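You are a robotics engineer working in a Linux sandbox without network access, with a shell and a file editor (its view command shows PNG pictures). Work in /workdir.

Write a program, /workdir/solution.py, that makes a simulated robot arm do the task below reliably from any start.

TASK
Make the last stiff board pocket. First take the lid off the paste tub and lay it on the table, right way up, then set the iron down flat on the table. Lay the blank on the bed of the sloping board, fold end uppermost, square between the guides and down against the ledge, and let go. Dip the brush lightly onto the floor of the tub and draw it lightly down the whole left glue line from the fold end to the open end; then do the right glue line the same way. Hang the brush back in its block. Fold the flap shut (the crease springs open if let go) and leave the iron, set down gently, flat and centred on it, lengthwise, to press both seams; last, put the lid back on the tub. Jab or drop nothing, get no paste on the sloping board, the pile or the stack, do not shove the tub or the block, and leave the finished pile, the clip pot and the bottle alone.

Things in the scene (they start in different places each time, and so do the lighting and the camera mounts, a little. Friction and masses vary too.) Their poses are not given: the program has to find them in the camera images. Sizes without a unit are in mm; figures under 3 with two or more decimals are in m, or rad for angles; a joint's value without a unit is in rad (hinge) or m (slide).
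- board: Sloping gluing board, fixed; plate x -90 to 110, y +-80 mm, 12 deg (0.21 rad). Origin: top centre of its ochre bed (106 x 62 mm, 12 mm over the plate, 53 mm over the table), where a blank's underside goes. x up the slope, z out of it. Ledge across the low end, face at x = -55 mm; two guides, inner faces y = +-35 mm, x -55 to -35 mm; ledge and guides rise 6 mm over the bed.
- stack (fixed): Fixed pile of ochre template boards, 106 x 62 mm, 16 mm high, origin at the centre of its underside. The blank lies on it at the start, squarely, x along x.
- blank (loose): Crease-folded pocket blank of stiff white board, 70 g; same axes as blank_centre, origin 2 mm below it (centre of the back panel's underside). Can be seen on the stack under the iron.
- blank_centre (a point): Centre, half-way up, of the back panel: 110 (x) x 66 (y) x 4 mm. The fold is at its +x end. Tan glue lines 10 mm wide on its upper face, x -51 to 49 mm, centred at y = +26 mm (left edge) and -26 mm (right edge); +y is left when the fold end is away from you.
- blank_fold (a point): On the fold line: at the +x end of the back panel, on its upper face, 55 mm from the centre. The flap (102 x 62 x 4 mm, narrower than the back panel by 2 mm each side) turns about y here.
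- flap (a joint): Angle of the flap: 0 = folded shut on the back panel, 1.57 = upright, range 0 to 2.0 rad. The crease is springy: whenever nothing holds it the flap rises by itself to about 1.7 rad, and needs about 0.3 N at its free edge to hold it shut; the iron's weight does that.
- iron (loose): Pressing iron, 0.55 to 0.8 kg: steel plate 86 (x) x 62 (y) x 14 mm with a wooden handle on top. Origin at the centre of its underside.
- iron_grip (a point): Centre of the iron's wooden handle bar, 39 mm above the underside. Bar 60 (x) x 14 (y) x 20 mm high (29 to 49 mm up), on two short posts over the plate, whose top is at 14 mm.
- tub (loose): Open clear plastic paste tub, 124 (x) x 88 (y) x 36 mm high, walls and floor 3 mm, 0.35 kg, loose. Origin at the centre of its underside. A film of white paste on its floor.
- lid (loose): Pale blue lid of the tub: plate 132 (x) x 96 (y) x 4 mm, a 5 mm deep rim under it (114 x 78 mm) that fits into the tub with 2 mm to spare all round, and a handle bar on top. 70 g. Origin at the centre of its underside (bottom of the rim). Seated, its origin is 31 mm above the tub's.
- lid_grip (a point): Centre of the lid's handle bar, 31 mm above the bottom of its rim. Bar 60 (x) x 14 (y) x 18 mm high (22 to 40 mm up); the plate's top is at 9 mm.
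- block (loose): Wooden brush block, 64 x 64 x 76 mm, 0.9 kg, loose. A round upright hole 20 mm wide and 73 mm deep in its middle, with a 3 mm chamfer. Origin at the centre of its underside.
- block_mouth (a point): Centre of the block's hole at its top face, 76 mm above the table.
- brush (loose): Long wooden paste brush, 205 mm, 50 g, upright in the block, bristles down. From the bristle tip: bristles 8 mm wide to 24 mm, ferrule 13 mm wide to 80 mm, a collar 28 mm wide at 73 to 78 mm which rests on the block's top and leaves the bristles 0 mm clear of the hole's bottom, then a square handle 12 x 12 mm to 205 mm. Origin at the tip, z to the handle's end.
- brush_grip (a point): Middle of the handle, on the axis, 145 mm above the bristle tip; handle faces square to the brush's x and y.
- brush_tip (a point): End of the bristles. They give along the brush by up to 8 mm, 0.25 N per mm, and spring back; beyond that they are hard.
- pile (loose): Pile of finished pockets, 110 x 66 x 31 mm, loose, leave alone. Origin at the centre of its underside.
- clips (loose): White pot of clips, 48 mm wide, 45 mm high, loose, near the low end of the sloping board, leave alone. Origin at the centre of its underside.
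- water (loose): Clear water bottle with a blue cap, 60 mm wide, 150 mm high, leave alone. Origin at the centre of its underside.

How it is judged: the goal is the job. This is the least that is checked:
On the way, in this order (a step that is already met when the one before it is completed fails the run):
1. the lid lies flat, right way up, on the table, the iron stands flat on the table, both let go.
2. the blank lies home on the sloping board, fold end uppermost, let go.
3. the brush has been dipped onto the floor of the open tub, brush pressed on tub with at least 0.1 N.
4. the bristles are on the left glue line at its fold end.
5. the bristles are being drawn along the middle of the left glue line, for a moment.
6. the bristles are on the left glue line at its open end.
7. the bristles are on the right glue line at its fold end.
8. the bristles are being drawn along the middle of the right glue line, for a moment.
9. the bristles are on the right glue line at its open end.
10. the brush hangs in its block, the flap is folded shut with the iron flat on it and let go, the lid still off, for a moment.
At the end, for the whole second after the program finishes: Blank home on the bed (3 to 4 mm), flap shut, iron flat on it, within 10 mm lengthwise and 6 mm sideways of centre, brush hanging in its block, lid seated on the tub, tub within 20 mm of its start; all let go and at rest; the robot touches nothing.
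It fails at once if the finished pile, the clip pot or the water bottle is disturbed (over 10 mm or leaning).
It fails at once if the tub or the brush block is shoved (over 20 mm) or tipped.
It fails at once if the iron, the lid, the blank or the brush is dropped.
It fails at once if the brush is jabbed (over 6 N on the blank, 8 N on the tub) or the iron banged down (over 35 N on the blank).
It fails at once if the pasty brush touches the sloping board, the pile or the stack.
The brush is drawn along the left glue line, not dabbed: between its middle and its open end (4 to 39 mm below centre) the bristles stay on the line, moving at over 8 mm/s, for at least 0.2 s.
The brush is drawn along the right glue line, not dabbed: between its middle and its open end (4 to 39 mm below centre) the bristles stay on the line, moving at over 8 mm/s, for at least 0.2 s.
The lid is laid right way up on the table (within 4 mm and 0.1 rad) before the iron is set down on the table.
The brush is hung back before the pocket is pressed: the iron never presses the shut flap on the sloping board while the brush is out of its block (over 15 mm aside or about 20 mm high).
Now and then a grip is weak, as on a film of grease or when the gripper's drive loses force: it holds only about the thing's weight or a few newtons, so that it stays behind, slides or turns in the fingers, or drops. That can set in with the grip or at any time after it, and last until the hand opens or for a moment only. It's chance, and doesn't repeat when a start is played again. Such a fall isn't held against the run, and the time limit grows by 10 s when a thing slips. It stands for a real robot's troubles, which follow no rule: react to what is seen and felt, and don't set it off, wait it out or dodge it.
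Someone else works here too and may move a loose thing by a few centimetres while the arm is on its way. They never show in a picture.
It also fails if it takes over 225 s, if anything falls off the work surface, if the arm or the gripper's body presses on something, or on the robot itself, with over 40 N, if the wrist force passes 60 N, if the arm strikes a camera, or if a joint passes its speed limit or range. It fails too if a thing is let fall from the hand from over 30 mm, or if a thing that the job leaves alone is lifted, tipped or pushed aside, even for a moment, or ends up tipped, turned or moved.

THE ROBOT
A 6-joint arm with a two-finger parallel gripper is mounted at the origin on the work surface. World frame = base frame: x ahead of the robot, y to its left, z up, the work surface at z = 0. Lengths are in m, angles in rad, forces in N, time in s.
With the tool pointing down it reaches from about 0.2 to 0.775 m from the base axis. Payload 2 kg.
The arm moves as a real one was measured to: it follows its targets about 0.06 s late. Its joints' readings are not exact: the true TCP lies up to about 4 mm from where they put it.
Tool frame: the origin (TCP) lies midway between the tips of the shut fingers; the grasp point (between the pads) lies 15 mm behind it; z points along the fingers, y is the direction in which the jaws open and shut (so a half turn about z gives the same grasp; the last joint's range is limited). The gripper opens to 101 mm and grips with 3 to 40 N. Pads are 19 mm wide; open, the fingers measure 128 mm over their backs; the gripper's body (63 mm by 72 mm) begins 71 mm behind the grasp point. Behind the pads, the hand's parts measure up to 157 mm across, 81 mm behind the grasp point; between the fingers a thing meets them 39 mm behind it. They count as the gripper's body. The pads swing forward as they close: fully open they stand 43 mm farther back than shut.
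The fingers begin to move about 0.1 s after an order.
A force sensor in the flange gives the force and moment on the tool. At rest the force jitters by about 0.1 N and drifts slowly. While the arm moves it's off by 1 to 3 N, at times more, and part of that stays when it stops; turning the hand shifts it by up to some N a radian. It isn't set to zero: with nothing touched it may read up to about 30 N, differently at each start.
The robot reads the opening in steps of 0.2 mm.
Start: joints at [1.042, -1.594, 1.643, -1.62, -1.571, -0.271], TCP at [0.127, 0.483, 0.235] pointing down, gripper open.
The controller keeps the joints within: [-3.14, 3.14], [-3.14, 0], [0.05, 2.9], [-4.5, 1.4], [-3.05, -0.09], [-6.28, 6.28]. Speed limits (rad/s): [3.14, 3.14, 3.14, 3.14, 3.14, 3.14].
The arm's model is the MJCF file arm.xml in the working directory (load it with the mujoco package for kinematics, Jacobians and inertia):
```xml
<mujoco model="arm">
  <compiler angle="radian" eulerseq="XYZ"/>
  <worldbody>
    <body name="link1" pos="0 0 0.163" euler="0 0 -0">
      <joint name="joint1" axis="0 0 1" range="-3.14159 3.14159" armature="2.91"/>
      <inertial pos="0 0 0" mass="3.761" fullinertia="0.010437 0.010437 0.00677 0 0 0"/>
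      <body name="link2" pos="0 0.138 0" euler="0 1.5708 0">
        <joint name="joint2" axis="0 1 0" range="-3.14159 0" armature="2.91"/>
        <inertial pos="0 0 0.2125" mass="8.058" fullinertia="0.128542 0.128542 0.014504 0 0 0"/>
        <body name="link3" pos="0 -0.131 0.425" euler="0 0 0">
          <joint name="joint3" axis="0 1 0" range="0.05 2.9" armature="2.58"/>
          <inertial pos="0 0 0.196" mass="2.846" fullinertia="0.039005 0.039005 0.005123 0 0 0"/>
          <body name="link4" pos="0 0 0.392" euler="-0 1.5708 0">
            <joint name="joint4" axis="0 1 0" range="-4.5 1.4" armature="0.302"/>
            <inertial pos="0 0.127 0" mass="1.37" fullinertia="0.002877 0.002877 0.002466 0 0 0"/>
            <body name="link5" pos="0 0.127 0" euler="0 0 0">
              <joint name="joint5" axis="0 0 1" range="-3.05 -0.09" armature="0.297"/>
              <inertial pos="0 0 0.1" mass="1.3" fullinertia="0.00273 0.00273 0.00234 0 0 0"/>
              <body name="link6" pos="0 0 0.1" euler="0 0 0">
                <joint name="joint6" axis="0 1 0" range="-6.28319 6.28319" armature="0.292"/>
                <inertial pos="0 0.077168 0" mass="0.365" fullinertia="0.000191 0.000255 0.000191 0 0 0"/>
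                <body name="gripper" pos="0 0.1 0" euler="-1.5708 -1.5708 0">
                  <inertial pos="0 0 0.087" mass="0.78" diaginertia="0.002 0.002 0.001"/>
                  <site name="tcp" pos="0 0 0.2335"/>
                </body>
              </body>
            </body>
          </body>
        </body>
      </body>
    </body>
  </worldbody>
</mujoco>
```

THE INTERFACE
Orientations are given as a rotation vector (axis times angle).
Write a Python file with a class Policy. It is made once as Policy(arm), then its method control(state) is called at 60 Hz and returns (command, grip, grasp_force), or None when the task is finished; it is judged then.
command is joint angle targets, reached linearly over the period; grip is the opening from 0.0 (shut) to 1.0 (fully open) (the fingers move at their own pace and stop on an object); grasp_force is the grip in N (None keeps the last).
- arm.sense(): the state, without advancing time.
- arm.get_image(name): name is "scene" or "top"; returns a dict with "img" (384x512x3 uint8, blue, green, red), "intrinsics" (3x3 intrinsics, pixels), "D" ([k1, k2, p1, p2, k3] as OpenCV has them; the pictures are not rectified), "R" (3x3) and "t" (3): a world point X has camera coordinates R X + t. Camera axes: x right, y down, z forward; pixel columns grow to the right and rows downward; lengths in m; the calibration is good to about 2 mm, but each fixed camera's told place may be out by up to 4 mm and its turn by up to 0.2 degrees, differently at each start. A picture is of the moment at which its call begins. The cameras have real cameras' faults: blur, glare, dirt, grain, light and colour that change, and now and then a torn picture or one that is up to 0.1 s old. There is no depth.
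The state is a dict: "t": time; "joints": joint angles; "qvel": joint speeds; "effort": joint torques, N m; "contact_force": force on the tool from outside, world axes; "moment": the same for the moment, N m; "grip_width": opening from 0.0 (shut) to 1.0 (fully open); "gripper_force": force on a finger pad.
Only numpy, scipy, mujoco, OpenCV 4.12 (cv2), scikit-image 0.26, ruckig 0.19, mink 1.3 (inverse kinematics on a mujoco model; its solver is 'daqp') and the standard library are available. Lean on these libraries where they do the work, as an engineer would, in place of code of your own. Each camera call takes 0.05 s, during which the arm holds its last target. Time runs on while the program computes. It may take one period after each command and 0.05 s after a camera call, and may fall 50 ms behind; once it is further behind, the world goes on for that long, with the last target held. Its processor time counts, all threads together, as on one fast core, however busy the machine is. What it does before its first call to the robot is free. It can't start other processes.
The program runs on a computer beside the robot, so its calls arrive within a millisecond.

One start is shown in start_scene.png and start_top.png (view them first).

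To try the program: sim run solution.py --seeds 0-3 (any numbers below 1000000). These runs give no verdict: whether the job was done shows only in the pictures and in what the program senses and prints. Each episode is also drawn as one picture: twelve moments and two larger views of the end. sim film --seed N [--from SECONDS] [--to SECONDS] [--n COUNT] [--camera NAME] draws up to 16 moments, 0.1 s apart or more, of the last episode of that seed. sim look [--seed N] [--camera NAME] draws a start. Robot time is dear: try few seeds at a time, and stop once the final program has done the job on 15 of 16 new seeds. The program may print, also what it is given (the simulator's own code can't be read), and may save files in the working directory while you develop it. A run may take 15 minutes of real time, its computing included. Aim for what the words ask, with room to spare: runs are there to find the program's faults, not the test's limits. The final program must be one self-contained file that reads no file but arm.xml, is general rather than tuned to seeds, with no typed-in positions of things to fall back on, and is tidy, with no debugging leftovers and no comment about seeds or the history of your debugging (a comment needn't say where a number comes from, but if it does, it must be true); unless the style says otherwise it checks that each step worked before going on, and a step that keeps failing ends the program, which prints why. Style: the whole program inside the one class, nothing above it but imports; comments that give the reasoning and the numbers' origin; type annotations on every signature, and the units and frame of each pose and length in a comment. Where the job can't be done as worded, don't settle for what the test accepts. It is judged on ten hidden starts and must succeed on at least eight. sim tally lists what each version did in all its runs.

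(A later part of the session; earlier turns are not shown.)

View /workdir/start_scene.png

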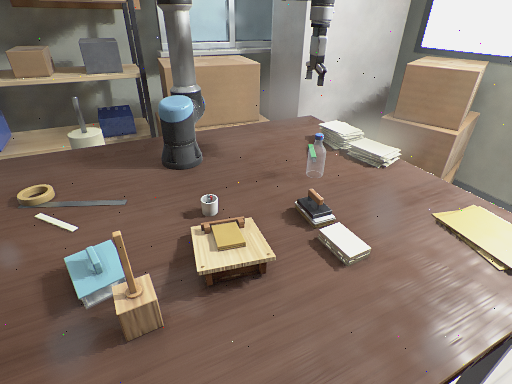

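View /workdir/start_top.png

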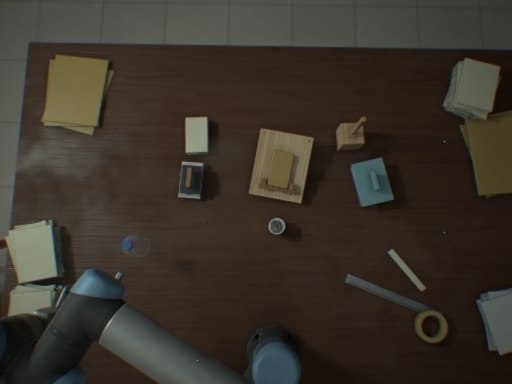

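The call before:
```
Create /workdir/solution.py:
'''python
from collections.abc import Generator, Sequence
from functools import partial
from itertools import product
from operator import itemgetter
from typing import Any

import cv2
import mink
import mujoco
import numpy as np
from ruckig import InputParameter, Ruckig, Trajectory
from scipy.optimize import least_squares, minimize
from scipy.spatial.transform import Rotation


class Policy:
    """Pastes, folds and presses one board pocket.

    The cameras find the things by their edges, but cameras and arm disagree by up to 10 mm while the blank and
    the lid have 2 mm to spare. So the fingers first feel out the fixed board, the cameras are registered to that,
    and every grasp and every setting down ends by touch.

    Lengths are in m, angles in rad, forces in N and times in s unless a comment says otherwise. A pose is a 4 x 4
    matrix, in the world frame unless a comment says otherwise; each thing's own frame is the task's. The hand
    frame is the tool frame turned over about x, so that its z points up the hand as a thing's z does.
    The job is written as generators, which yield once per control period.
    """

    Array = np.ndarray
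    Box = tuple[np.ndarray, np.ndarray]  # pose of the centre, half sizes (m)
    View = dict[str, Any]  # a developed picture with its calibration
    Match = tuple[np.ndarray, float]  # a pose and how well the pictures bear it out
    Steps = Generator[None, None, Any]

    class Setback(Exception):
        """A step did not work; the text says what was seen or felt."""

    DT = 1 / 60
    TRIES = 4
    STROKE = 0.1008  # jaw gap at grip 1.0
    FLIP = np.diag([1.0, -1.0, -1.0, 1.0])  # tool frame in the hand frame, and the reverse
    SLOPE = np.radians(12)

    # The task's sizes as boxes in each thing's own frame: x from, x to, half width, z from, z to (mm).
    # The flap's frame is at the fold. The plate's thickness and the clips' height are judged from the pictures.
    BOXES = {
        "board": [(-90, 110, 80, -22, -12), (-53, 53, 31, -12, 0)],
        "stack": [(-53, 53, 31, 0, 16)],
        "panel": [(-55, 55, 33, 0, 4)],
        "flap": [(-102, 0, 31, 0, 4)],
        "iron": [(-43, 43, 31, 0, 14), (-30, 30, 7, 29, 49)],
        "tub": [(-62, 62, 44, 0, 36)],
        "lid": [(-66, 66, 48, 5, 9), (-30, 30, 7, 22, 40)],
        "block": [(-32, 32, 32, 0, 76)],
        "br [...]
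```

        """Find everything as it stands at the start, the plainest things first."""
        self.things = {}
        # Resting heights (m) from the task; the number of headings depends on each thing's symmetry.
        for name, rest, turns in (("board", self.pose(z=0.053, pitch=-self.SLOPE), 48), ("lid", self.pose(z=0.031), 24),
                                  ("block", self.pose(), 12), ("iron", self.pose(z=0.024), 24),
                                  ("pile", self.pose(), 24), ("clips", self.pose(), 1)):
            found = self.sweep(views, "loaded iron" if name == "iron" else name, rest, self.AREA, turns)
            found = [T for T, _ in found if self.vacant(T[:3, 3])]
            if not found:
                raise self.Setback(f"the {name} is nowhere to be seen")
            self.things[name] = self.fit(views, name, found[0])[0]
            if name == "board":  # bring the cameras together before looking for smaller things
                self.register(views, {name: self.sight(views, name)}, None)
                self.things[name] = self.fit(views, name, self.things[name])[0]
        # The clear bottle has hardly any edges; its cap is a small blue spot in both pictures at 144 mm.
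        score, busy = 1.0, []
        for view in views:
            img, plane = self.flatten(view, self.AREA, 0.144)
            blue = (img[..., 0] - img[..., 1]) / (img.sum(2) + 0.3)
            spot = np.maximum(cv2.GaussianBlur(blue, (0, 0), 3) - cv2.GaussianBlur(blue, (0, 0), 9), 0)
            score = score * (spot + 0.05 * spot.max())
            busy.append(np.linalg.norm(np.gradient(self.flatten(view, self.AREA, 0, "coarse")[0], axis=(0, 1)), axis=(0, 3)))
        self.things["water"] = self.pose(*plane.reshape(-1, 3)[np.argmax(score * self.vacant(plane)), :2])
        # Whatever else lies flat on the table shows as edges at the same place in both pictures.
        busy = np.minimum(*busy)
        self.clutter = cv2.blur(np.maximum(busy - 3 * np.median(busy), 0), (50, 44))  # a lid's size and a margin

    def vacant(self, points: Array) -> Array:
        """Which world points (m) are too far from every known thing's centre to lie on that thing."""
        return np.all([np.linalg.norm(points[..., :2] - T[:2, 3], axis=-1) > (0.11 if name == "board" else 0.07)
                       for name, T in self.things.items()], axis=0)

    def locate_blank(self, views: list[View], T: Array) -> Match:
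        """Find the blank near the pose T, either way round, and measure how far its flap has risen."""
        self.things.pop("blank", None)
        T = self.search(views, "panel", T, 0.04)[0]
        trials = []
        for turn, self.flap in product((0, np.pi), np.arange(1.5, 2.01, 0.03)):
            trials.append((self.fit(views, "blank", T @ self.pose(yaw=turn), ())[1], turn, self.flap))
        _, turn, self.flap = max(trials)
        return self.fit(views, "blank", T @ self.pose(yaw=turn))

    def locate_fallen(self, views: list[View], name: str) -> Array:
        """World pose of a thing that has left the hand unplanned, or was not where it was thought to be."""
        last = self.things[name]
        level = self.pose(*last[:2, 3], 0, self.yaw(last))
        turns = 48 if name == "blank" else 24
        # Most likely it lies flat: where it came from, on the table, or where it was going.
        rests = [self.source] + {"blank": [self.things["board"]], "lid": [self.things["tub"] @ self.pose(z=0.031)],
                                 "iron": [self.things["board"] @ self.pose(z=0.008)]}[name]
        fits = [self.search(views, name, T, 0.03) for T in rests]
        fits += [self.fit(views, name, T) for T, _ in self.candidates(views, name, level, 0.17, turns)[:4]]
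        # Otherwise it leans on something. Six freedoms fit anything better than three, hence the handicap.
        guesses = []
        for z, (pitch, roll) in product((0.015, 0.035, 0.055), ((0, 0), (0.25, 0), (-0.25, 0), (0, 0.25), (0, -0.25))):
            guesses += self.candidates(views, name, level @ self.pose(z=z, pitch=pitch, roll=roll), 0.17, turns)[:1]
        for T, _ in sorted(guesses, key=itemgetter(1))[-4:]:
            T, score = self.fit(views, name, self.fit(views, name, T, range(6))[0], range(6))
            fits.append((T, score - 0.04))
        T, score = max(fits, key=itemgetter(1))
        if score < self.SEEN:
            raise self.Setback(f"the {name} cannot be found right way up")
        return T

    # ------------------------------------------------------------------ feeling and moving

    def feel(self, state: dict[str, Any]) -> None:
        """Update the hand's pose and the force on it.

        The wrist sensor wanders by newtons, more than the brush weighs. The joint torques less the arm's own
        dynamics were found good to about 0.1 N, so the force is taken from them.
        """
        m, d = self.model, self.data
        d.qpos[:], d.qvel[:] = state["joints"], state["qvel"]
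        mujoco.mj_forward(m, d)
        tool = np.eye(4)
        tool[:3, :3], tool[:3, 3] = d.site_xmat[0].reshape(3, 3), d.site_xpos[0] - [0, 0, self.z_error]
        self.actual = tool @ self.FLIP
        self.width = min(state["grip_width"], 1.0) * self.STROKE
        torque = d.qfrc_bias - state["effort"]
        if self.state:
            accel = (d.qvel - self.state["qvel"]) / max(state["t"] - self.state["t"], self.DT)
            motion = np.c_[(d.qvel + self.state["qvel"]) / 2, accel]
            outside, J = np.zeros(6), np.zeros((6, 6))
            mujoco.mj_mulM(m, d, outside, accel)
            mujoco.mj_jacSite(m, d, J[:3], J[3:], 0)
            outside += (torque + self.torque) / 2
            if self.free_motion is not None:
                self.free_motion.append(np.c_[motion, outside])
            wrench = np.linalg.solve(J.T, outside + (self.drive * motion).sum(1))
            self.force = self.force + 0.3 * (wrench[:3] - self.force)  # smoothed over about 0.05 s
        else:
            self.ik.update(np.array(state["joints"]))
            self.hand = self.actual
        self.state, self.torque = state, torque

    def learn_drives(self) -> None:
        """Fit each joint's damping and inertia error, which arm.xml leaves out, to the free motion so far."""
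        if self.free_motion is not None:
            for joint, rows in enumerate(np.swapaxes(self.free_motion, 0, 1)):
                X = np.c_[rows[:, :2], np.ones(len(rows))]
                self.drive[joint] = np.linalg.solve(X.T @ X + 0.1 * np.eye(3), -X.T @ rows[:, 2])[:2]
            self.free_motion = None

    def aim(self, hand: Array) -> None:
        """Set the joint targets for a world hand pose near the present one."""
        self.hand = hand
        self.reach.set_target(mink.SE3.from_matrix(self.pose(z=self.z_error) @ hand @ self.FLIP))
        for _ in range(2):
            self.ik.integrate_inplace(mink.solve_ik(self.ik, [self.reach], self.DT, "daqp", limits=self.limits), self.DT)

    def tick(self) -> Steps:
        """Let one period pass, watching the grip."""
        yield
        if self.held:
            self.things[self.held] = self.actual @ self.in_hand
            self.weakened |= self.state["gripper_force"] < 0.45 * self.squeeze  # a sound grip reads 0.85 or more
            if self.width < self.GRIPS[self.held][0] - 0.004:
                name, self.held, self.load = self.held, None, 0.0
                raise self.Setback(f"the {name} slipped out of the fingers")

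    def wait(self, seconds: float) -> Steps:
        """Stand still; returns the mean force (world axes) over the second half of the time."""
        forces = []
        for _ in range(round(seconds / self.DT)):
            yield from self.tick()
            forces.append(self.force)
        return np.mean(forces[len(forces) // 2:], axis=0)

    def path(self, goal: Array, speed: float, accel: float) -> list[Array]:
        """World hand poses, one a period, on a straight jerk-limited way to the goal (m/s, m/s^2)."""
        start = self.hand
        shift, turn = goal[:3, 3] - start[:3, 3], Rotation.from_matrix(goal[:3, :3] @ start[:3, :3].T).as_rotvec()
        length = max(np.linalg.norm(shift), 0.2 * np.linalg.norm(turn), 1e-5)  # keeps turns under 1.8 rad/s
        order, profile = InputParameter(1), Trajectory(1)
        order.current_position, order.target_position = [0.0], [length]
        order.max_velocity, order.max_acceleration, order.max_jerk = [speed], [accel], [10 * accel]
        Ruckig(1).calculate(order, profile)
        times = np.minimum(np.arange(self.DT, profile.duration + self.DT, self.DT), profile.duration)
        share = np.array([profile.at_time(t)[0] for t in times]) / length
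        poses = np.tile(start, (len(times), 1, 1))
        poses[:, :3, :3] = Rotation.from_rotvec(share * turn).as_matrix() @ start[:3, :3]
        poses[:, :3, 3] += share * shift
        return list(poses)

    def move(self, goal: Array, speed: float = 0.35, limit: float = 10.0) -> Steps:
        """Move the hand straight to a world pose (m/s), stopping if something resists with `limit` (N)."""
        shift = goal[:3, 3] - self.hand[:3, 3]
        direction = shift / max(np.linalg.norm(shift), 1e-4)
        for hand in self.path(goal, speed, 0.7 if self.held else 1.2):
            self.aim(hand)
            yield from self.tick()
            if self.free_motion is None and -(self.force + [0, 0, self.load]) @ direction > limit:
                self.aim(self.actual)
                raise self.Setback("the hand met something on its way")

    def creep(self, shift: Sequence[float], force: float, speed: float, zero: Array | None = None) -> Steps:
        """Move by `shift` (hand frame, m) at `speed` (m/s) until something is touched; returns whether it was.

        A touch is a resistance of `force` (N) over `zero` (world axes, by default as at the start), or, with
        empty fingers, any force on a pad. A hard touch was measured to peak at 2 N for each mm/s.
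        """
        if zero is None:
            zero = yield from self.wait(0.2)
        direction = self.hand[:3, :3] @ shift / np.linalg.norm(shift)
        for hand in self.path(self.hand @ self.pose(*shift), speed, 0.2):
            self.aim(hand)
            yield from self.tick()
            if (zero - self.force) @ direction > force or (not self.held and self.state["gripper_force"] > 0.02):
                self.aim(self.actual)  # the target runs ahead of the arm: take that lead back
                return True
        return False

    def obstacles(self, but: str | None) -> Array:
        """World points (m) filling all known things but one."""
        return np.concatenate([self.lattice(box, 7) for name, T in self.things.items() if name != but
                               for box in self.boxes(name, T)])

    def headroom(self, hands: list[Array]) -> float:
        """Least world height of the TCP (m) at which hand and load clear all things, over these hand poses."""
        moving = self.hand_boxes(max(self.opening, self.GRIPS[self.held][0] if self.held else 0))
        moving += self.boxes(self.held, self.in_hand) if self.held else []
        points, height = self.obstacles(self.held), 0.0
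        parts = [self.lattice(box, 2) for box in moving]
        for hand in hands:
            level = np.linalg.inv(self.pose(*hand[:2, 3], 0, self.yaw(hand)))
            around = self.apply(level, points)
            for corners in parts:
                low, high = (f(self.apply(level @ hand, corners), axis=0) for f in (np.min, np.max))
                under = np.all((around[:, :2] > low[:2] - 0.02) & (around[:, :2] < high[:2] + 0.02), axis=1)
                height = max(height, around[under, 2].max(initial=0) + self.CLEARANCE[self.held] + hand[2, 3] - low[2])
        return height

    def travel(self, goal: Array) -> Steps:
        """Go up, across and down to a world hand pose, no higher than needed, so that any fall is short."""
        height = max(self.hand[2, 3], goal[2, 3], self.headroom([self.hand] + self.path(goal, 1.0, 100.0)))
        for hand in (self.hand, goal):
            yield from self.move(self.pose(z=height - hand[2, 3]) @ hand)
        yield from self.move(goal)

    def look(self, cameras: Sequence[str]) -> Steps:
        """Take three shots with each camera; returns the views."""
        yield from self.wait(0.2)  # the arm is 0.06 s late and a picture up to 0.1 s old
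        shots = [[self.arm.get_image(camera) for camera in cameras] for _ in range(3)]
        return [self.develop(camera, list(own)) for camera, own in zip(cameras, zip(*shots))]

    def clear_look(self, T: Array, radius: float = 0.07) -> Steps:
        """Swing the arm until it hides nothing within `radius` (m) of the world pose T; returns both views."""
        points = self.lattice((self.pose(*T[:2, 3], 0.04), np.array([radius, radius, 0.03])), 5)
        arm, bearing = self.arm_boxes(), np.arctan2(self.hand[1, 3], self.hand[0, 3])
        options = []
        for turn in np.arange(-2.4, 2.45, 0.1):
            if abs(bearing + turn) < 1.3:  # no farther round than the start
                swung = [(self.pose(yaw=turn) @ B, half) for B, half in arm]
                options.append((sum(self.hidden(eye, points, swung).sum() for eye in self.eyes.values()), abs(turn), turn))
        turn = min(options)[2]
        if abs(turn) > 0.05:
            goal = self.pose(*(self.pose(yaw=turn) @ self.hand)[:3, 3], self.yaw(self.hand))
            goal[2, 3] = max(goal[2, 3], self.headroom([goal]), 0.12)  # 0.12: over the unsurveyed edge of the table
            yield from self.travel(goal)
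        return (yield from self.look(("top", "scene")))

    # ------------------------------------------------------------------ handling

    def shift_thing(self, name: str, T: Array) -> None:
        """Believe a thing to be at the world pose T, and with it whatever it carries or sits in."""
        change = T @ np.linalg.inv(self.things[name])
        partner = {"block": "brush", "lid": "tub"}.get(name)
        if partner and partner != self.held and np.linalg.norm(self.offset(self.things[name], self.things[partner])) < 0.033:
            self.things[partner] = change @ self.things[partner]
        self.things[name] = T

    def approach(self, name: str, hover: Array) -> Steps:
        """Bring the hand to `hover` (in the thing's frame), following the thing if someone has moved it.

        From there only the scene camera sees the thing; any doubt is settled by both, with the arm aside.
        """
        for _ in range(self.TRIES):
            yield from self.travel(self.things[name] @ hover)
            T, score = self.search((yield from self.look(("scene",))), name, self.things[name])
            if score > self.SEEN and self.gap(T, self.things[name]) < 0.008:
                return
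            T, score = self.search((yield from self.clear_look(T)), name, self.things[name])
            if score < self.SEEN:
                raise self.Setback(f"the {name} is not where it was")
            if self.gap(T, self.things[name]) < 0.005:
                yield from self.travel(self.things[name] @ hover)
                return
            self.say(f"the {name} has been moved by {np.linalg.norm(self.offset(T, self.things[name])) * 1e3:.0f} mm")
            self.shift_thing(name, T)
        raise self.Setback(f"the {name} keeps moving")

    def pick(self, name: str, turn: float = 0.0) -> Steps:
        """Grip a thing, the hand turned by `turn` (rad) about the thing's z, lift it 20 mm and weigh it."""
        width, x, z, squeeze = self.GRIPS[name]
        self.opening, self.squeeze = width + 2 * self.SLACK, 10.0
        if name == "blank" and self.things[name][2, 3] < 0.008:  # fallen: the fingertips stay 1 mm off the table
            z = 0.001 - self.things[name][2, 3]
        grasp = self.pose(x, 0, z - self.swing(width), turn)  # hand pose in the thing's frame
        # The fingers wait 20 mm over a handle's top; over the blank, the gripper's body waits above the flap.
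        rise = {"brush": 0.065, "blank": 0.055}.get(name, 0.047)
        base = "block" if name == "brush" else name
        yield from self.approach(base, np.linalg.inv(self.things[base]) @ self.things[name] @ grasp @ self.pose(z=rise))
        self.source = self.things[name]
        hand = self.things[name] @ grasp
        yield from self.move(hand, 0.05, 3.0)
        zero = yield from self.wait(0.2)
        if name != "brush":  # feel for one side and centre on it, so that closing shoves nothing
            yield from self.move(hand @ self.pose(y=self.SLACK - 0.006), 0.05, 3.0)
            if (yield from self.creep((0, 0.013, 0), 2.0, 0.01, zero)):
                aside = self.pose(y=self.offset(hand, self.actual)[1] - (self.width - width) / 2)
                self.shift_thing(name, hand @ aside @ np.linalg.inv(grasp))
            hand = self.things[name] @ grasp
            yield from self.move(hand, 0.05, 5.0)
        self.squeeze = squeeze
        while self.opening > width - 0.004:  # slowly: the pads swing down as they close
            self.opening -= 0.04 * self.DT
            yield from self.tick()
        self.opening = 0.0
        yield from self.wait(0.3)
        if abs(self.width - width) > 0.0025:  # the pads give by 1 mm
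            raise self.Setback(f"the fingers closed to {self.width * 1e3:.0f} mm on the {name}")
        self.held, self.in_hand, self.weakened = name, np.linalg.inv(grasp), False
        yield from self.move(self.pose(z=0.02) @ hand, 0.04, 15.0)
        self.load = float((zero - (yield from self.wait(0.4)))[2])
        if self.weakened or self.load < (4.5 if name == "iron" else 0.25):  # the brush, the lightest, weighs 0.5 N
            yield from self.creep((0, 0, -0.02), self.load + 2.0, 0.012)
            yield from self.release()
            self.things[name] = self.source
            raise self.Setback(f"the grip on the {name} is weak")

    def check_grip(self) -> None:
        """Precise work needs to know where the thing sits in the fingers, which after a weak spell it does not."""
        if self.weakened:
            raise self.Setback(f"the grip on the {self.held} has weakened")

    def holding(self, T: Array) -> Array:
        """World hand pose that puts the held thing at the world pose T."""
        return T @ np.linalg.inv(self.in_hand)

    def lower(self, T: Array, force: float, fast: float, slow: float) -> Steps:
        """Lower the held thing from over the world pose T until it is borne with `force` (N).

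        It goes at `fast`, and from 4 mm above at `slow` (m/s). Returns the height over T at the touch (m).
        """
        zero = yield from self.wait(0.25)
        down = self.hand[:3, :3].T @ -T[:3, 2]  # hand frame
        for floor, speed in ((0.004, fast), (-0.012, slow)):
            way = self.offset(T, self.hand @ self.in_hand)[2] - floor
            if way > 0.001 and (yield from self.creep(down * way, force, speed, zero)):
                return float(self.offset(T, self.actual @ self.in_hand)[2])
        raise self.Setback(f"the {self.held} met nothing on its way down")

    def set_down(self, T: Array) -> Steps:
        """Lower the held thing until it lies flat at the world pose T; returns the height of its first touch (m)."""
        height = yield from self.lower(T, max(0.8 * self.load, 1.2), 0.012, 0.005)
        if height > 0.0025:  # it has slid or turned in the fingers: slacken them, so that it can turn flat
            self.squeeze = 10.0
            yield from self.wait(0.2)
            yield from self.creep((0, 0, -height), 3.0, 0.008, np.zeros(3))
        return height

    def release(self) -> Steps:
        """Let go and rise clear of the thing."""
        name, self.held, self.load = self.held, None, 0.0
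        self.opening = self.GRIPS[name][0] + 2 * self.SLACK
        yield from self.wait(0.4)
        yield from self.move(self.hand @ self.pose(z={"brush": 0.065, "blank": 0.03}.get(name, 0.047)), 0.15)

    def verify(self, name: str, T: Array, tolerance: float) -> Steps:
        """Check that a thing that was let go is within `tolerance` (m) of the world pose T."""
        self.things[name] = T
        seen, score = self.fit((yield from self.look(("scene",))), name, T)
        if score < self.SEEN + 0.1 or self.gap(seen, T) > tolerance:
            seen, score = self.search((yield from self.clear_look(T)), name, T)
            if score < self.SEEN or self.gap(seen, T) > tolerance:
                raise self.Setback(f"the {name} does not lie where it was put")

    def free_spot(self, name: str) -> Array:
        """A world pose on bare table near a thing, toward the board, that the scene camera can see."""
        T, size = self.things[name], self.boxes(name, np.eye(4))[0][1]
        points = self.obstacles(name if T[2, 3] < 0.002 else None)[:, :2]
        screens = self.boxes("blank", self.things["board"]) + self.boxes("block", self.things["block"])
        options = []
        for row, column in product(*(range(0, n, 7) for n in self.clutter.shape)):
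            x, y = self.AREA[0] + self.CELL * np.array([column, row])
            if 0.3 < np.hypot(x, y) < 0.7:  # well inside the arm's reach
                spot = self.pose(x, y, 0, self.yaw(T))
                room = np.linalg.norm(np.maximum(np.abs((points - [x, y]) @ spot[:2, :2]) - size[:2], 0), axis=1).min()
                unseen = self.hidden(self.eyes["scene"], self.lattice((spot, size), 2), screens).mean()
                way = np.hypot(x - T[0, 3], y - T[1, 3]) + 0.5 * np.linalg.norm(self.offset(spot, self.things["board"]))
                # All as extra way (m). 50 mm of room leaves space for the fingers even if a neighbour is moved.
                options.append((way + 10 * max(0, 0.05 - room) + 0.3 * unseen + 30 * self.clutter[row, column], spot))
        return min(options, key=itemgetter(0))[1]

    def park(self) -> Steps:
        """Set the held lid or iron down on its spot on the table and let go."""
        name, spot = self.held, self.spots[self.held]
        yield from self.travel(self.holding(spot @ self.pose(z=self.CLEARANCE[name])))
        yield from self.set_down(spot)
        yield from self.release()
        yield from self.verify(name, spot, 0.007)

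    def facing(self, T: Array, z: float) -> Array:
        """World pose for the upright brush, z (m) over T's origin, that turns the jaws toward the scene camera.

        The brush can only slip across the jaws, and this shows any such slip side on.
        """
        dx, dy = self.eyes["scene"][:2] - T[:2, 3]
        return self.pose(*T[:2, 3], T[2, 3] + z, np.arctan2(dy, dx) + np.pi / 2)

    def inspect_brush(self) -> Steps:
        """See how the brush sits in the fingers; returns how far its tip is from where it was believed (m)."""
        views = yield from self.look(("scene",))
        believed, pads = self.things["brush"], self.actual @ self.pose(z=0.015)
        turned = [pads @ self.pose(pitch=a) @ np.linalg.inv(pads) @ believed for a in np.arange(-0.4, 0.41, 0.02)]
        best = max((self.fit(views, "brush", T, ()) for T in turned), key=itemgetter(1))[0]
        T, score = self.fit(views, "brush", best, (0, 4), pads)
        aside = abs(self.offset(believed, T)[0])
        if aside < 0.003 or score < self.fit(views, "brush", believed, ())[1] + 0.05:  # within the picture's own error
            return 0.0
        self.say(f"the brush's tip is {aside * 1e3:.0f} mm aside")
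        self.in_hand = np.linalg.inv(self.actual) @ T
        return aside

    def dab(self, T: Array) -> Steps:
        """Lower the brush onto the world pose T until the bristles press with 0.7 N: 3 of their 8 mm of give."""
        height = yield from self.lower(T, 0.7, 0.022, 0.01)
        slid = height + 0.003
        self.in_hand = self.in_hand @ self.pose(z=-slid)
        if abs(slid) > 0.008:
            raise self.Setback(f"the brush has slid {slid * 1e3:.0f} mm in the fingers")

    def hang_brush(self) -> Steps:
        """Hang the held brush in its block and let go."""
        block = self.things["block"]
        hung = np.linalg.inv(block) @ self.facing(block, 0.003)  # block frame
        over = hung @ self.pose(z=0.073 + self.CLEARANCE["brush"])
        yield from self.approach("block", self.holding(over))
        yield from self.inspect_brush()
        hung, over = self.things["block"] @ hung, self.things["block"] @ over
        yield from self.move(self.holding(over), 0.05)
        # Bristles that miss the mouth stop it over 65 mm high; a brush that has slid seats up to 45 mm early.
        if (yield from self.lower(hung, 1.0, 0.03, 0.008)) > 0.047:
            yield from self.move(self.holding(over), 0.1)
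            raise self.Setback("the brush missed the hole")
        yield from self.release()
        self.things["brush"] = hung
        if not self.brush_hangs((yield from self.look(("scene",)))):
            raise self.Setback("the brush does not hang in its block")

    def brush_hangs(self, views: list[View]) -> bool:
        """Whether the handle stands over the block."""
        block = self.things["block"]
        T, score = self.fit(views, "brush", self.pose(*block[:2, 3], 0.003, self.yaw(self.things["brush"])), (0, 1))
        return score > self.SEEN - 0.1 and np.linalg.norm(self.offset(block, T)) < 0.015

    def recover(self, name: str | None) -> Steps:
        """After a setback: put down what is still held, or find what has been lost."""
        if self.held == "brush":
            yield from self.move(self.hand @ self.pose(z=0.02), 0.1)
            yield from self.hang_brush()
            return
        if self.held in ("lid", "iron"):
            yield from self.park()
            return
        if self.held == "blank":
            yield from self.travel(self.holding(self.source @ self.pose(z=self.CLEARANCE["blank"])))
            yield from self.set_down(self.source)
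            yield from self.release()
        if name:
            self.opening = self.GRIPS[name][0] + 2 * self.SLACK
        yield from self.wait(0.5)  # lets a falling thing come to rest
        yield from self.move(self.pose(z=0.05) @ self.hand, 0.15)
        if name == "brush":
            views = yield from self.clear_look(self.things["block"])
            self.things["block"] = self.search(views, "block", self.things["block"])[0]
            if not self.brush_hangs(views):
                raise self.Setback("the brush has fallen")
            self.things["brush"] = self.pose(*self.things["block"][:2, 3], 0.003, self.yaw(self.things["brush"]))
        elif name in self.things:
            self.things[name] = self.locate_fallen((yield from self.clear_look(self.things[name], 0.13)), name)
            if name != "blank" and abs(self.yaw(self.things[name])) > np.pi / 2:  # the same either way round
                self.things[name] = self.things[name] @ self.pose(yaw=np.pi)

    # ------------------------------------------------------------------ the job

    def calibrate(self) -> Steps:
        """Find everything, feel out the board and register the cameras to it."""
        if "board" in self.things:
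            views = yield from self.clear_look(self.things["board"], 0.35)
        else:
            views = yield from self.look(("top", "scene"))
        self.survey(views)
        sightings = {name: self.sight(views, name) for name in ("board", "lid", "block", "iron", "pile")}
        self.things["brush"] = self.things["block"] @ self.pose(z=0.003)  # collar on the block: 76 - 73 mm
        board, self.opening = self.things["board"], 0.0
        yield from self.travel(board @ self.pose(-0.025, 0, 0.03))
        self.learn_drives()
        # Shut fingers touch the bed, the ledge and both guides. Each entry is a quick shift and then a slow
        # one (board frame, m) that allows for 8 mm of error; the fingertips measure 19 by 27 mm.
        touches = []
        for quick, slow, speed in (((0, 0, -0.023), (0, 0, -0.016), 0.006), ((-0.008, 0, 0), (-0.025, 0, 0), 0.01),
                                   ((0.003, 0.01, 0), (0, 0.025, 0), 0.01), ((0, -0.037, 0), (0, -0.015, 0), 0.01)):
            yield from self.move(self.hand @ self.pose(*quick), 0.1)
            if not (yield from self.creep(slow, 1.5, speed)):
                raise self.Setback("the board is not felt where it was seen")
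            touches.append(self.offset(board, self.actual))
            if len(touches) == 1:
                yield from self.move(self.hand @ self.pose(z=0.0025))
        yield from self.move(self.hand @ self.pose(0.003, 0.005, 0.02))
        bed, ledge, left, right = touches
        felt = board @ self.pose(ledge[0] - 0.0095 + 0.055, (left[1] + right[1]) / 2, bed[2])
        lift = felt[2, 3] - board[2, 3]  # the board's height is given, so this much is the arm's error
        self.z_error += lift
        self.hand, felt = self.pose(z=-lift) @ self.hand, self.pose(z=-lift) @ felt
        self.things = {name: self.pose(*(felt - board)[:3, 3]) @ T for name, T in self.things.items()}
        self.register(views, sightings, felt)
        for name in ("lid", "block", "iron", "pile"):
            self.things[name] = self.fit(views, name, self.things[name])[0]
        self.things["brush"] = self.things["block"] @ self.pose(z=0.003)
        self.things["tub"] = self.things["lid"] @ self.pose(z=-0.031)
        self.things["stack"] = self.things["iron"] @ self.pose(z=-0.024)
        # The iron is only roughly centred on the stack; the blank under it lies square.
        self.things["stack"] = self.fit(views, "panel", self.things["stack"] @ self.pose(z=0.016))[0] @ self.pose(z=-0.016)

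    def lay_aside(self, name: str) -> Steps:
        """Lay the lid or the iron flat on the table, unless it lies there."""
        if abs(self.things[name][2, 3]) > 1e-4:
            self.spots[name] = self.free_spot(name)
            yield from self.pick(name)
            if name == "iron":  # the flap rises under it and would snap open if the iron left sideways
                yield from self.move(self.pose(z=0.095) @ self.hand, 0.1)
            yield from self.park()

    def blank_home(self, views: list[View]) -> bool:
        """Whether the blank lies between the guides and against the ledge; notes where it lies if not."""
        board = self.things["board"]
        T, score = self.locate_blank(views, board)
        home = score > self.SEEN and self.gap(T, board) < 0.005
        self.things["blank"] = board if home else T
        return home

    def lay_blank(self) -> Steps:
        """Carry the blank to the bed and slide it down to the ledge."""
        board = self.things["board"]
        if "blank" not in self.things:
            on_stack = self.things["stack"] @ self.pose(z=0.016)
            self.things["blank"] = self.locate_blank((yield from self.clear_look(on_stack)), on_stack)[0]
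        yield from self.pick("blank")
        landing = board @ self.pose(0.008)  # between the guides, but short of the ledge even if gripped off centre
        yield from self.travel(self.holding(landing @ self.pose(z=self.CLEARANCE["blank"])))
        height = yield from self.set_down(landing)
        yield from self.move(self.hand @ self.pose(z=0.001))
        stopped = yield from self.creep((-0.02, 0, 0), 1.5, 0.008)
        yield from self.creep((0, 0, -0.003), 1.0, 0.005)
        yield from self.release()
        if not self.blank_home((yield from self.clear_look(board))) or not stopped or height > 0.004:
            raise self.Setback("the blank is not home on the bed")

    def paste(self) -> Steps:
        """Dip the brush and draw it down each glue line in turn, then hang it up."""
        if not self.lines:
            return
        board, room = self.things["board"], self.pose(z=self.CLEARANCE["brush"])
        # The jaws will lie along the lines, so that the drag cannot turn the brush: take the nearest pair of faces.
        turn = (self.yaw(board) - self.yaw(self.things["brush"]) + 3 * np.pi / 4) // (np.pi / 2) * np.pi / 2
        yield from self.pick("brush", turn)
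        self.in_hand[:3, :3] = np.eye(3)  # the handle is square: call the hand's heading the brush's
        while self.lines:
            self.check_grip()
            floor = np.linalg.inv(self.things["tub"]) @ self.facing(self.things["tub"], 0.003)  # tub frame
            yield from self.approach("tub", self.holding(floor @ room))
            yield from self.dab(self.things["tub"] @ floor)
            self.check_grip()
            # Square to the bed the collar clears the flap. The 8 mm bristles cover the line (x = 49 to -51 mm)
            # from x = 46 to -46 mm, and so stop 5 mm short of the ledge, which must get no paste.
            middle, start, end = (board @ self.pose(x, self.lines[0], 0.004, np.pi / 2) for x in (0, 0.046, -0.046))
            yield from self.travel(self.holding(middle @ room))
            if (yield from self.inspect_brush()) > 0.008:
                raise self.Setback("the brush has turned in the fingers")
            yield from self.move(self.holding(start @ room), 0.1, 3.0)
            self.check_grip()
            zero = yield from self.wait(0.25)
            yield from self.dab(start)
            for hand in self.path(self.pose(*(end - start)[:3, 3]) @ self.hand, 0.03, 0.2):
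                self.aim(hand)
                yield from self.tick()
                if not 0.15 < (self.force - zero) @ board[:3, 2] < 2.0:  # off the blank, or out of give
                    raise self.Setback("the bristles did not keep a light touch")
            yield from self.wait(0.2)
            yield from self.move(self.hand @ room, 0.15)
            if (yield from self.inspect_brush()) > 0.003:
                raise self.Setback("the brush turned during the stroke")
            self.lines.pop(0)
        yield from self.hang_brush()

    def press(self) -> Steps:
        """Push the flap shut with the iron and leave the iron on it."""
        board = self.things["board"]
        centred = board @ self.pose(0.002, 0, 0.008)  # between the centres of the panel and the shut flap
        if self.things["iron"][2, 3] > 1e-4:  # it has fallen or been misplaced, and may have moved the blank
            if self.gap(self.things["iron"], centred) < 0.004:
                return
            yield from self.lay_aside("iron")
            if not self.blank_home((yield from self.clear_look(board))):
                yield from self.lay_blank()
        yield from self.pick("iron")
        # The iron comes from 140 mm up the slope, behind even a flap at its stop, and passes 30 mm over the shut flap.
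        over = centred @ self.pose(z=self.CLEARANCE["iron"])
        yield from self.travel(self.holding(over @ self.pose(0.14)))
        self.check_grip()
        yield from self.move(self.holding(over), 0.08, 5.0)
        height = yield from self.set_down(centred)
        yield from self.release()
        yield from self.verify("iron", centred, 0.007 if height < 0.0025 else 0.004)

    def close_tub(self) -> Steps:
        """Seat the lid on the tub."""
        yield from self.pick("lid")
        yield from self.approach("tub", self.holding(self.pose(z=0.031 + self.CLEARANCE["lid"])))
        self.check_grip()
        # A rim that lands on the wall stops 5 mm high. Then try round about, in steps under the 4 mm of play.
        for x, y in sorted(product((0, -0.003, 0.003), repeat=2), key=np.linalg.norm):
            seat = self.things["tub"] @ self.pose(x, y, 0.031)
            yield from self.move(self.holding(seat @ self.pose(z=self.offset(seat, self.hand @ self.in_hand)[2])), 0.05)
            height = yield from self.lower(seat, 1.2, 0.012, 0.005)
            if height < 0.0025:
                yield from self.release()
                yield from self.verify("lid", seat, 0.007)
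                return
            yield from self.move(self.hand @ self.pose(z=0.002))
            if height > 0.008:  # more than the rim explains: the lid has shifted in the fingers
                break
        raise self.Setback("the lid does not drop into the tub")

    def job(self) -> Steps:
        """Do the steps in order; each is checked, and tried again after putting things right."""
        for what, name, step in (("find the things", None, self.calibrate),
                                 ("lay the lid aside", "lid", partial(self.lay_aside, "lid")),
                                 ("set the iron aside", "iron", partial(self.lay_aside, "iron")),
                                 ("lay the blank on the bed", "blank", self.lay_blank),
                                 ("paste both lines", "brush", self.paste),
                                 ("fold and press", "iron", self.press),
                                 ("put the lid back", "lid", self.close_tub)):
            for attempt in range(self.TRIES):
                try:
                    if attempt:
                        yield from self.recover(name)
                    yield from step()
                    self.say(f"done: {what}")
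                    break
                except self.Setback as why:
                    self.say(f"could not {what}: {why}")
            else:
                self.say(f"giving up: could not {what} in {self.TRIES} tries")
                return
```

```bash
cd /workdir/dev; cat > t4.py <<'E'
from ov import *
import time,glob
np.set_printoptions(suppress=True,precision=2)
def show(A,B):
    D=np.linalg.inv(A)@B; return f"{(D[:3,3]*1e3).round(1)} {Rotation.from_matrix(D[:3,:3]).as_rotvec(degrees=True).round(1)}"
if __name__=='__main__':
  for s in (3,5):
    L,K,S=load(s);p=mk()
    for i in range(len(K)//2):
        V=views(p,K,i); t=K[2*i]['t']
        if not 26<t<125: continue
        A=p.search(V[1:],'tub',p.things['tub']);B=p.search(V,'tub',p.things['tub'])
        print(s,round(t,1),'tub',show(p.things['tub'],A[0]),round(A[1],2),'| both',show(p.things['tub'],B[0]),round(B[1],2))
        if p.held=='brush':
            T=p.things['brush'];pads=p.actual@p.pose(z=.015);A=p.fit(V[1:],'brush',T,(0,4),pads)
            print('      brush',show(T,A[0]),round(A[1],2),round(p.fit(V[1:],'brush',T,())[1],2),[round(p.fit(V[1:],'brush',T@p.pose(x),())[1],2) for x in (-.01,-.005,.005,.01)])
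        elif t>50: print('      hangs',p.brush_hangs(V[1:]),round(p.fit(V[1:],'brush',p.things['brush'],(0,1))[1],2))
        if 42<t<43.5:
            T=p.things['stack']@p.pose(z=.016);A=p.locate_blank(V,T);print('   BLANK',show(T,A[0]),A[1],p.flap);p.things['blank']=A[0]
            for n in ('lid','iron','blank'):
                T=p.things[n];p.source=p.things['stack']@p.pose(z=.024) if n=='iron' else p.things['board'];p.things[n]=p.pose(.04,-.05,.08)@T;t0=time.time()
                print('   FALLEN',n,show(T,p.locate_fallen(V,n)),round(time.time()-t0,1));p.things[n]=T
E
OMP_NUM_THREADS=1 python3 t4.py
```

```text
New file created successfully at /workdir/solution.py
```

```text
3 26.4 tub [-1.4 -7.2  0. ] [ 0.   0.  -1.1] 0.66 | both [-0.4  0.4  0. ] [ 0.   0.  -2.4] 0.65
3 29.4 tub [-1.4 -7.1  0. ] [ 0.  0. -1.] 0.65 | both [-0.2  1.1  0. ] [ 0.   0.  -1.1] 0.64
3 35.4 tub [-1.4 -7.   0. ] [ 0.   0.  -0.9] 0.65 | both [-0.2  1.3  0. ] [ 0.   0.  -1.3] 0.64
3 37.9 tub [-1.5 -7.1  0. ] [ 0.  0. -1.] 0.65 | both [-0.3 -1.4  0. ] [ 0.   0.  -1.2] 0.65
3 41.2 tub [-1.6 -7.1  0. ] [ 0.   0.  -1.1] 0.65 | both [-1.1  1.7  0. ] [0.  0.  0.1] 0.64
3 43.0 tub [-1.4 -7.1  0. ] [ 0.   0.  -0.9] 0.65 | both [-1.   1.7  0. ] [0.  0.  0.2] 0.65
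   BLANK [-6.1 -0.3  0. ] [ 0.   0.  -0.7] 0.8181610999562365 1.8600000000000003
   FALLEN lid [ 173.5 -157.9    0.4] [ -0.   -0.  -89.6] 6.9
   FALLEN iron [-0.9  1.6 -0.3] [-0.  -0.1  0.8] 7.2
   FALLEN blank [0.5 0.4 0.6] [0.  0.5 0.4] 16.4
3 45.3 tub [-1.7 -7.1  0. ] [ 0.   0.  -1.2] 0.65 | both [-1.   1.6  0. ] [0.  0.  0.2] 0.65
3 52.0 tub [-1.5 -7.1  0. ] [ 0.  0. -1.] 0.65 | both [-0.3  1.2  0. ] [ 0.  0. -1.] 0.63
      hangs True 0.68
3 58.0 tub [-1.7 -7.   0. ] [ 0.   0.  -0.9] 0.65 | both [-1.1  1.4  0. ] [0.  0.  0.3] 0.64
      hangs True 0.68
3 60.9 tub [-1.3 -7.1  0. ] [ 0.   0.  -0.8] 0.65 | both [-1.1  2.   0. ] [0.  0.  0.2] 0.66
      hangs True 0.68
3 65.1 tub [-1.5 -7.3  0. ] [ 0.   0.  -0.8] 0.65 | both [-1.   1.9  0. ] [0.  0.  0.2] 0.66
      brush [-5. -0.  0.] [0.  0.6 0. ] 0.57 0.48 [0.25, 0.53, 0.27, 0.29]
3 67.5 tub [-1.6 -6.8  0. ] [ 0.  0. -1.] 0.65 | both [-1.6 -6.8  0. ] [ 0.  0. -1.] 0.65
      brush [-6.  -0.   0.1] [-0.   2.3 -0. ] 0.62 0.54 [0.39, 0.61, 0.39, 0.42]
3 73.2 tub [-1.6 -7.2  0. ] [ 0.   0.  -0.9] 0.65 | both [-1.1  1.9  0. ] [0.  0.  0.2] 0.65
      brush [-1.6 -0.   0. ] [-0.   0.5  0. ] 0.66 0.64 [0.46, 0.46, 0.42, 0.38]
3 79.7 tub [-1.4 -7.1  0. ] [ 0.   0.  -0.8] 0.65 | both [-1.   1.9  0. ] [0.  0.  0.2] 0.65
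      brush [3.4 0.  0. ] [ 0.   0.9 -0. ] 0.5 0.6 [0.42, 0.45, 0.49, 0.27]
3 82.7 tub [-1.8 -7.   0. ] [ 0.  0. -1.] 0.65 | both [-1.8 -7.   0. ] [ 0.  0. -1.] 0.65
      brush [-5.9 -0.   0. ] [-0.   0.3  0. ] 0.64 0.53 [0.39, 0.61, 0.37, 0.43]
3 88.5 tub [-1.5 -7.2  0. ] [ 0.   0.  -0.8] 0.65 | both [0.1 1.1 0. ] [ 0.   0.  -1.4] 0.65
      brush [-4.4 -0.   0.1] [-0.   2.2 -0. ] 0.62 0.66 [0.38, 0.48, 0.43, 0.34]
3 95.0 tub [-1.6 -7.   0. ] [ 0.  0. -1.] 0.65 | both [-1.   1.8  0. ] [0.  0.  0.1] 0.65
      brush [-0.1  0.   0. ] [-0.  -0.1 -0. ] 0.61 0.61 [0.44, 0.46, 0.5, 0.44]
3 98.4 tub [-1.5 -7.2  0. ] [ 0.   0.  -1.1] 0.65 | both [-1.1  2.   0. ] [0.  0.  0.1] 0.66
      brush [-4.9  0.   0. ] [-0.   0.5  0. ] 0.57 0.48 [0.25, 0.54, 0.28, 0.28]
3 102.6 tub [-1.6 -7.1  0. ] [ 0.   0.  -1.1] 0.65 | both [-1.   1.9  0. ] [0.  0.  0.2] 0.66
      hangs True 0.67
3 105.8 tub [-1.5 -7.   0. ] [ 0.   0.  -0.9] 0.65 | both [-1.   1.7  0. ] [0.  0.  0.2] 0.65
      hangs True 0.66
3 113.4 tub [-1.7 -7.1  0. ] [ 0.   0.  -0.9] 0.65 | both [-1.1  1.7  0. ] [0.  0.  0.3] 0.65
      hangs True 0.66
3 118.9 tub [-1.8 -7.1  0. ] [ 0.   0.  -1.1] 0.65 | both [-1.3  1.4  0. ] [0.  0.  0.2] 0.64
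      hangs True 0.67
3 121.6 tub [-1.6 -7.2  0. ] [ 0.   0.  -1.1] 0.66 | both [-0.3  0.5  0. ] [ 0.   0.  -2.4] 0.65
      hangs True 0.66
5 28.8 tub [-0.7  1.8  0. ] [ 0.   0.  -0.5] 0.65 | both [-0.   1.5  0. ] [ 0.   0.  -0.2] 0.67
5 35.1 tub [-0.9  1.9  0. ] [ 0.   0.  -0.3] 0.65 | both [0.  1.5 0. ] [ 0.   0.  -0.2] 0.67
5 37.6 tub [ 0.2 -0.2  0. ] [0.  0.  1.9] 0.63 | both [-0.1  1.5  0. ] [ 0.   0.  -0.2] 0.67
5 41.0 tub [-0.6  1.8  0. ] [ 0.   0.  -0.6] 0.65 | both [-0.   1.5  0. ] [ 0.   0.  -0.3] 0.67
5 42.5 tub [-0.8  1.9  0. ] [ 0.   0.  -0.2] 0.66 | both [0.2 1.5 0. ] [0.  0.  0.1] 0.67
   BLANK [1.8 0.5 0. ] [ 0.   0.  -0.8] 0.8043607622444756 1.8600000000000003
   FALLEN lid [-0.  -0.8  0.3] [-0.  -0.   0.8] 9.1
   FALLEN iron [ 167.  -137.5   -0.1] [ 0.  -0.1 19.4] 7.6
   FALLEN blank [ 1.1 -0.7  3.7] [0.9 1.2 0.7] 11.8
5 44.8 tub [-1.  2.  0.] [ 0.   0.  -0.2] 0.65 | both [-0.3  1.5  0. ] [ 0.  0. -0.] 0.67
5 51.7 tub [-1.   1.9  0. ] [ 0.   0.  -0.3] 0.67 | both [0.6 1.2 0. ] [ 0.  0. -0.] 0.66
      hangs True 0.66
5 57.9 tub [-0.8  2.   0. ] [ 0.   0.  -0.4] 0.67 | both [0.5 1.3 0. ] [ 0.   0.  -0.1] 0.66
      hangs True 0.65
5 60.9 tub [-0.8  1.9  0. ] [ 0.   0.  -0.3] 0.66 | both [0.6 1.4 0. ] [ 0.   0.  -0.1] 0.68
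      hangs True 0.64
5 65.0 tub [-0.6  2.   0. ] [ 0.   0.  -0.2] 0.66 | both [0.6 1.4 0. ] [0.  0.  0.1] 0.67
      brush [-2. -0.  0.] [-0.   0.9  0. ] 0.61 0.6 [0.39, 0.48, 0.43, 0.4]
5 68.5 tub [-0.5  2.   0. ] [ 0.   0.  -0.4] 0.65 | both [-0.4  2.2  0. ] [ 0.   0.  -0.5] 0.69
      brush [-1.7 -0.   0. ] [ 0.   0.5 -0. ] 0.74 0.7 [0.3, 0.45, 0.31, 0.39]
5 74.3 tub [-0.7  2.   0. ] [ 0.   0.  -0.3] 0.66 | both [0.7 1.2 0. ] [0. 0. 0.] 0.65
      brush [-0.6  0.   0. ] [-0.   0.4 -0. ] 0.65 0.64 [0.47, 0.33, 0.49, 0.35]
5 80.8 tub [-0.9  1.8  0. ] [ 0.   0.  -0.4] 0.65 | both [0.3 1.5 0. ] [ 0.   0.  -0.1] 0.66
      brush [-2.2 -0.   0.1] [-0.  2. -0.] 0.64 0.63 [0.52, 0.32, 0.53, 0.36]
5 83.9 tub [-0.6  2.   0. ] [ 0.   0.  -0.5] 0.64 | both [-0.4  2.1  0. ] [ 0.   0.  -0.6] 0.68
      brush [-1.8 -0.   0. ] [-0.   0.6 -0. ] 0.73 0.7 [0.29, 0.42, 0.32, 0.4]
5 89.6 tub [-0.6  1.8  0. ] [ 0.   0.  -0.3] 0.66 | both [0.1 1.9 0. ] [ 0.   0.  -0.7] 0.65
      brush [-1.   0.   0.1] [0.  1.4 0. ] 0.65 0.63 [0.45, 0.46, 0.46, 0.4]
5 96.1 tub [-0.8  1.8  0. ] [ 0.   0.  -0.2] 0.66 | both [0.1 1.7 0. ] [0. 0. 0.] 0.67
      brush [-0.2  0.   0. ] [-0.   0.3 -0. ] 0.72 0.72 [0.46, 0.43, 0.52, 0.31]
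5 99.3 tub [-0.7  1.9  0. ] [ 0.   0.  -0.2] 0.66 | both [0.2 1.6 0. ] [ 0.   0.  -0.3] 0.68
      brush [-0.8  0.   0. ] [0.  0.6 0. ] 0.6 0.6 [0.39, 0.47, 0.44, 0.4]
5 103.5 tub [-0.9  1.9  0. ] [ 0.   0.  -0.5] 0.66 | both [0.4 1.6 0. ] [ 0.   0.  -0.1] 0.68
      hangs True 0.65
5 106.6 tub [-0.9  2.   0. ] [ 0.   0.  -0.3] 0.65 | both [-0.1  1.6  0. ] [ 0.  0. -0.] 0.67
      hangs True 0.65
5 107.8 tub [-0.8  1.8  0. ] [ 0.   0.  -0.3] 0.66 | both [-0.1  1.5  0. ] [ 0.   0.  -0.2] 0.67
      hangs True 0.66
5 109.2 tub [-0.8  1.9  0. ] [ 0.   0.  -0.3] 0.65 | both [0.2 1.4 0. ] [ 0.   0.  -0.2] 0.67
      hangs True 0.67
5 117.0 tub [-0.5  2.1  0. ] [ 0.   0.  -1.2] 0.67 | both [-0.   1.9  0. ] [ 0.   0.  -1.4] 0.65
      hangs True 0.67
5 122.3 tub [-0.6  1.9  0. ] [ 0.   0.  -0.3] 0.67 | both [0.3 1.4 0. ] [ 0.   0.  -0.1] 0.66
      hangs True 0.66
```

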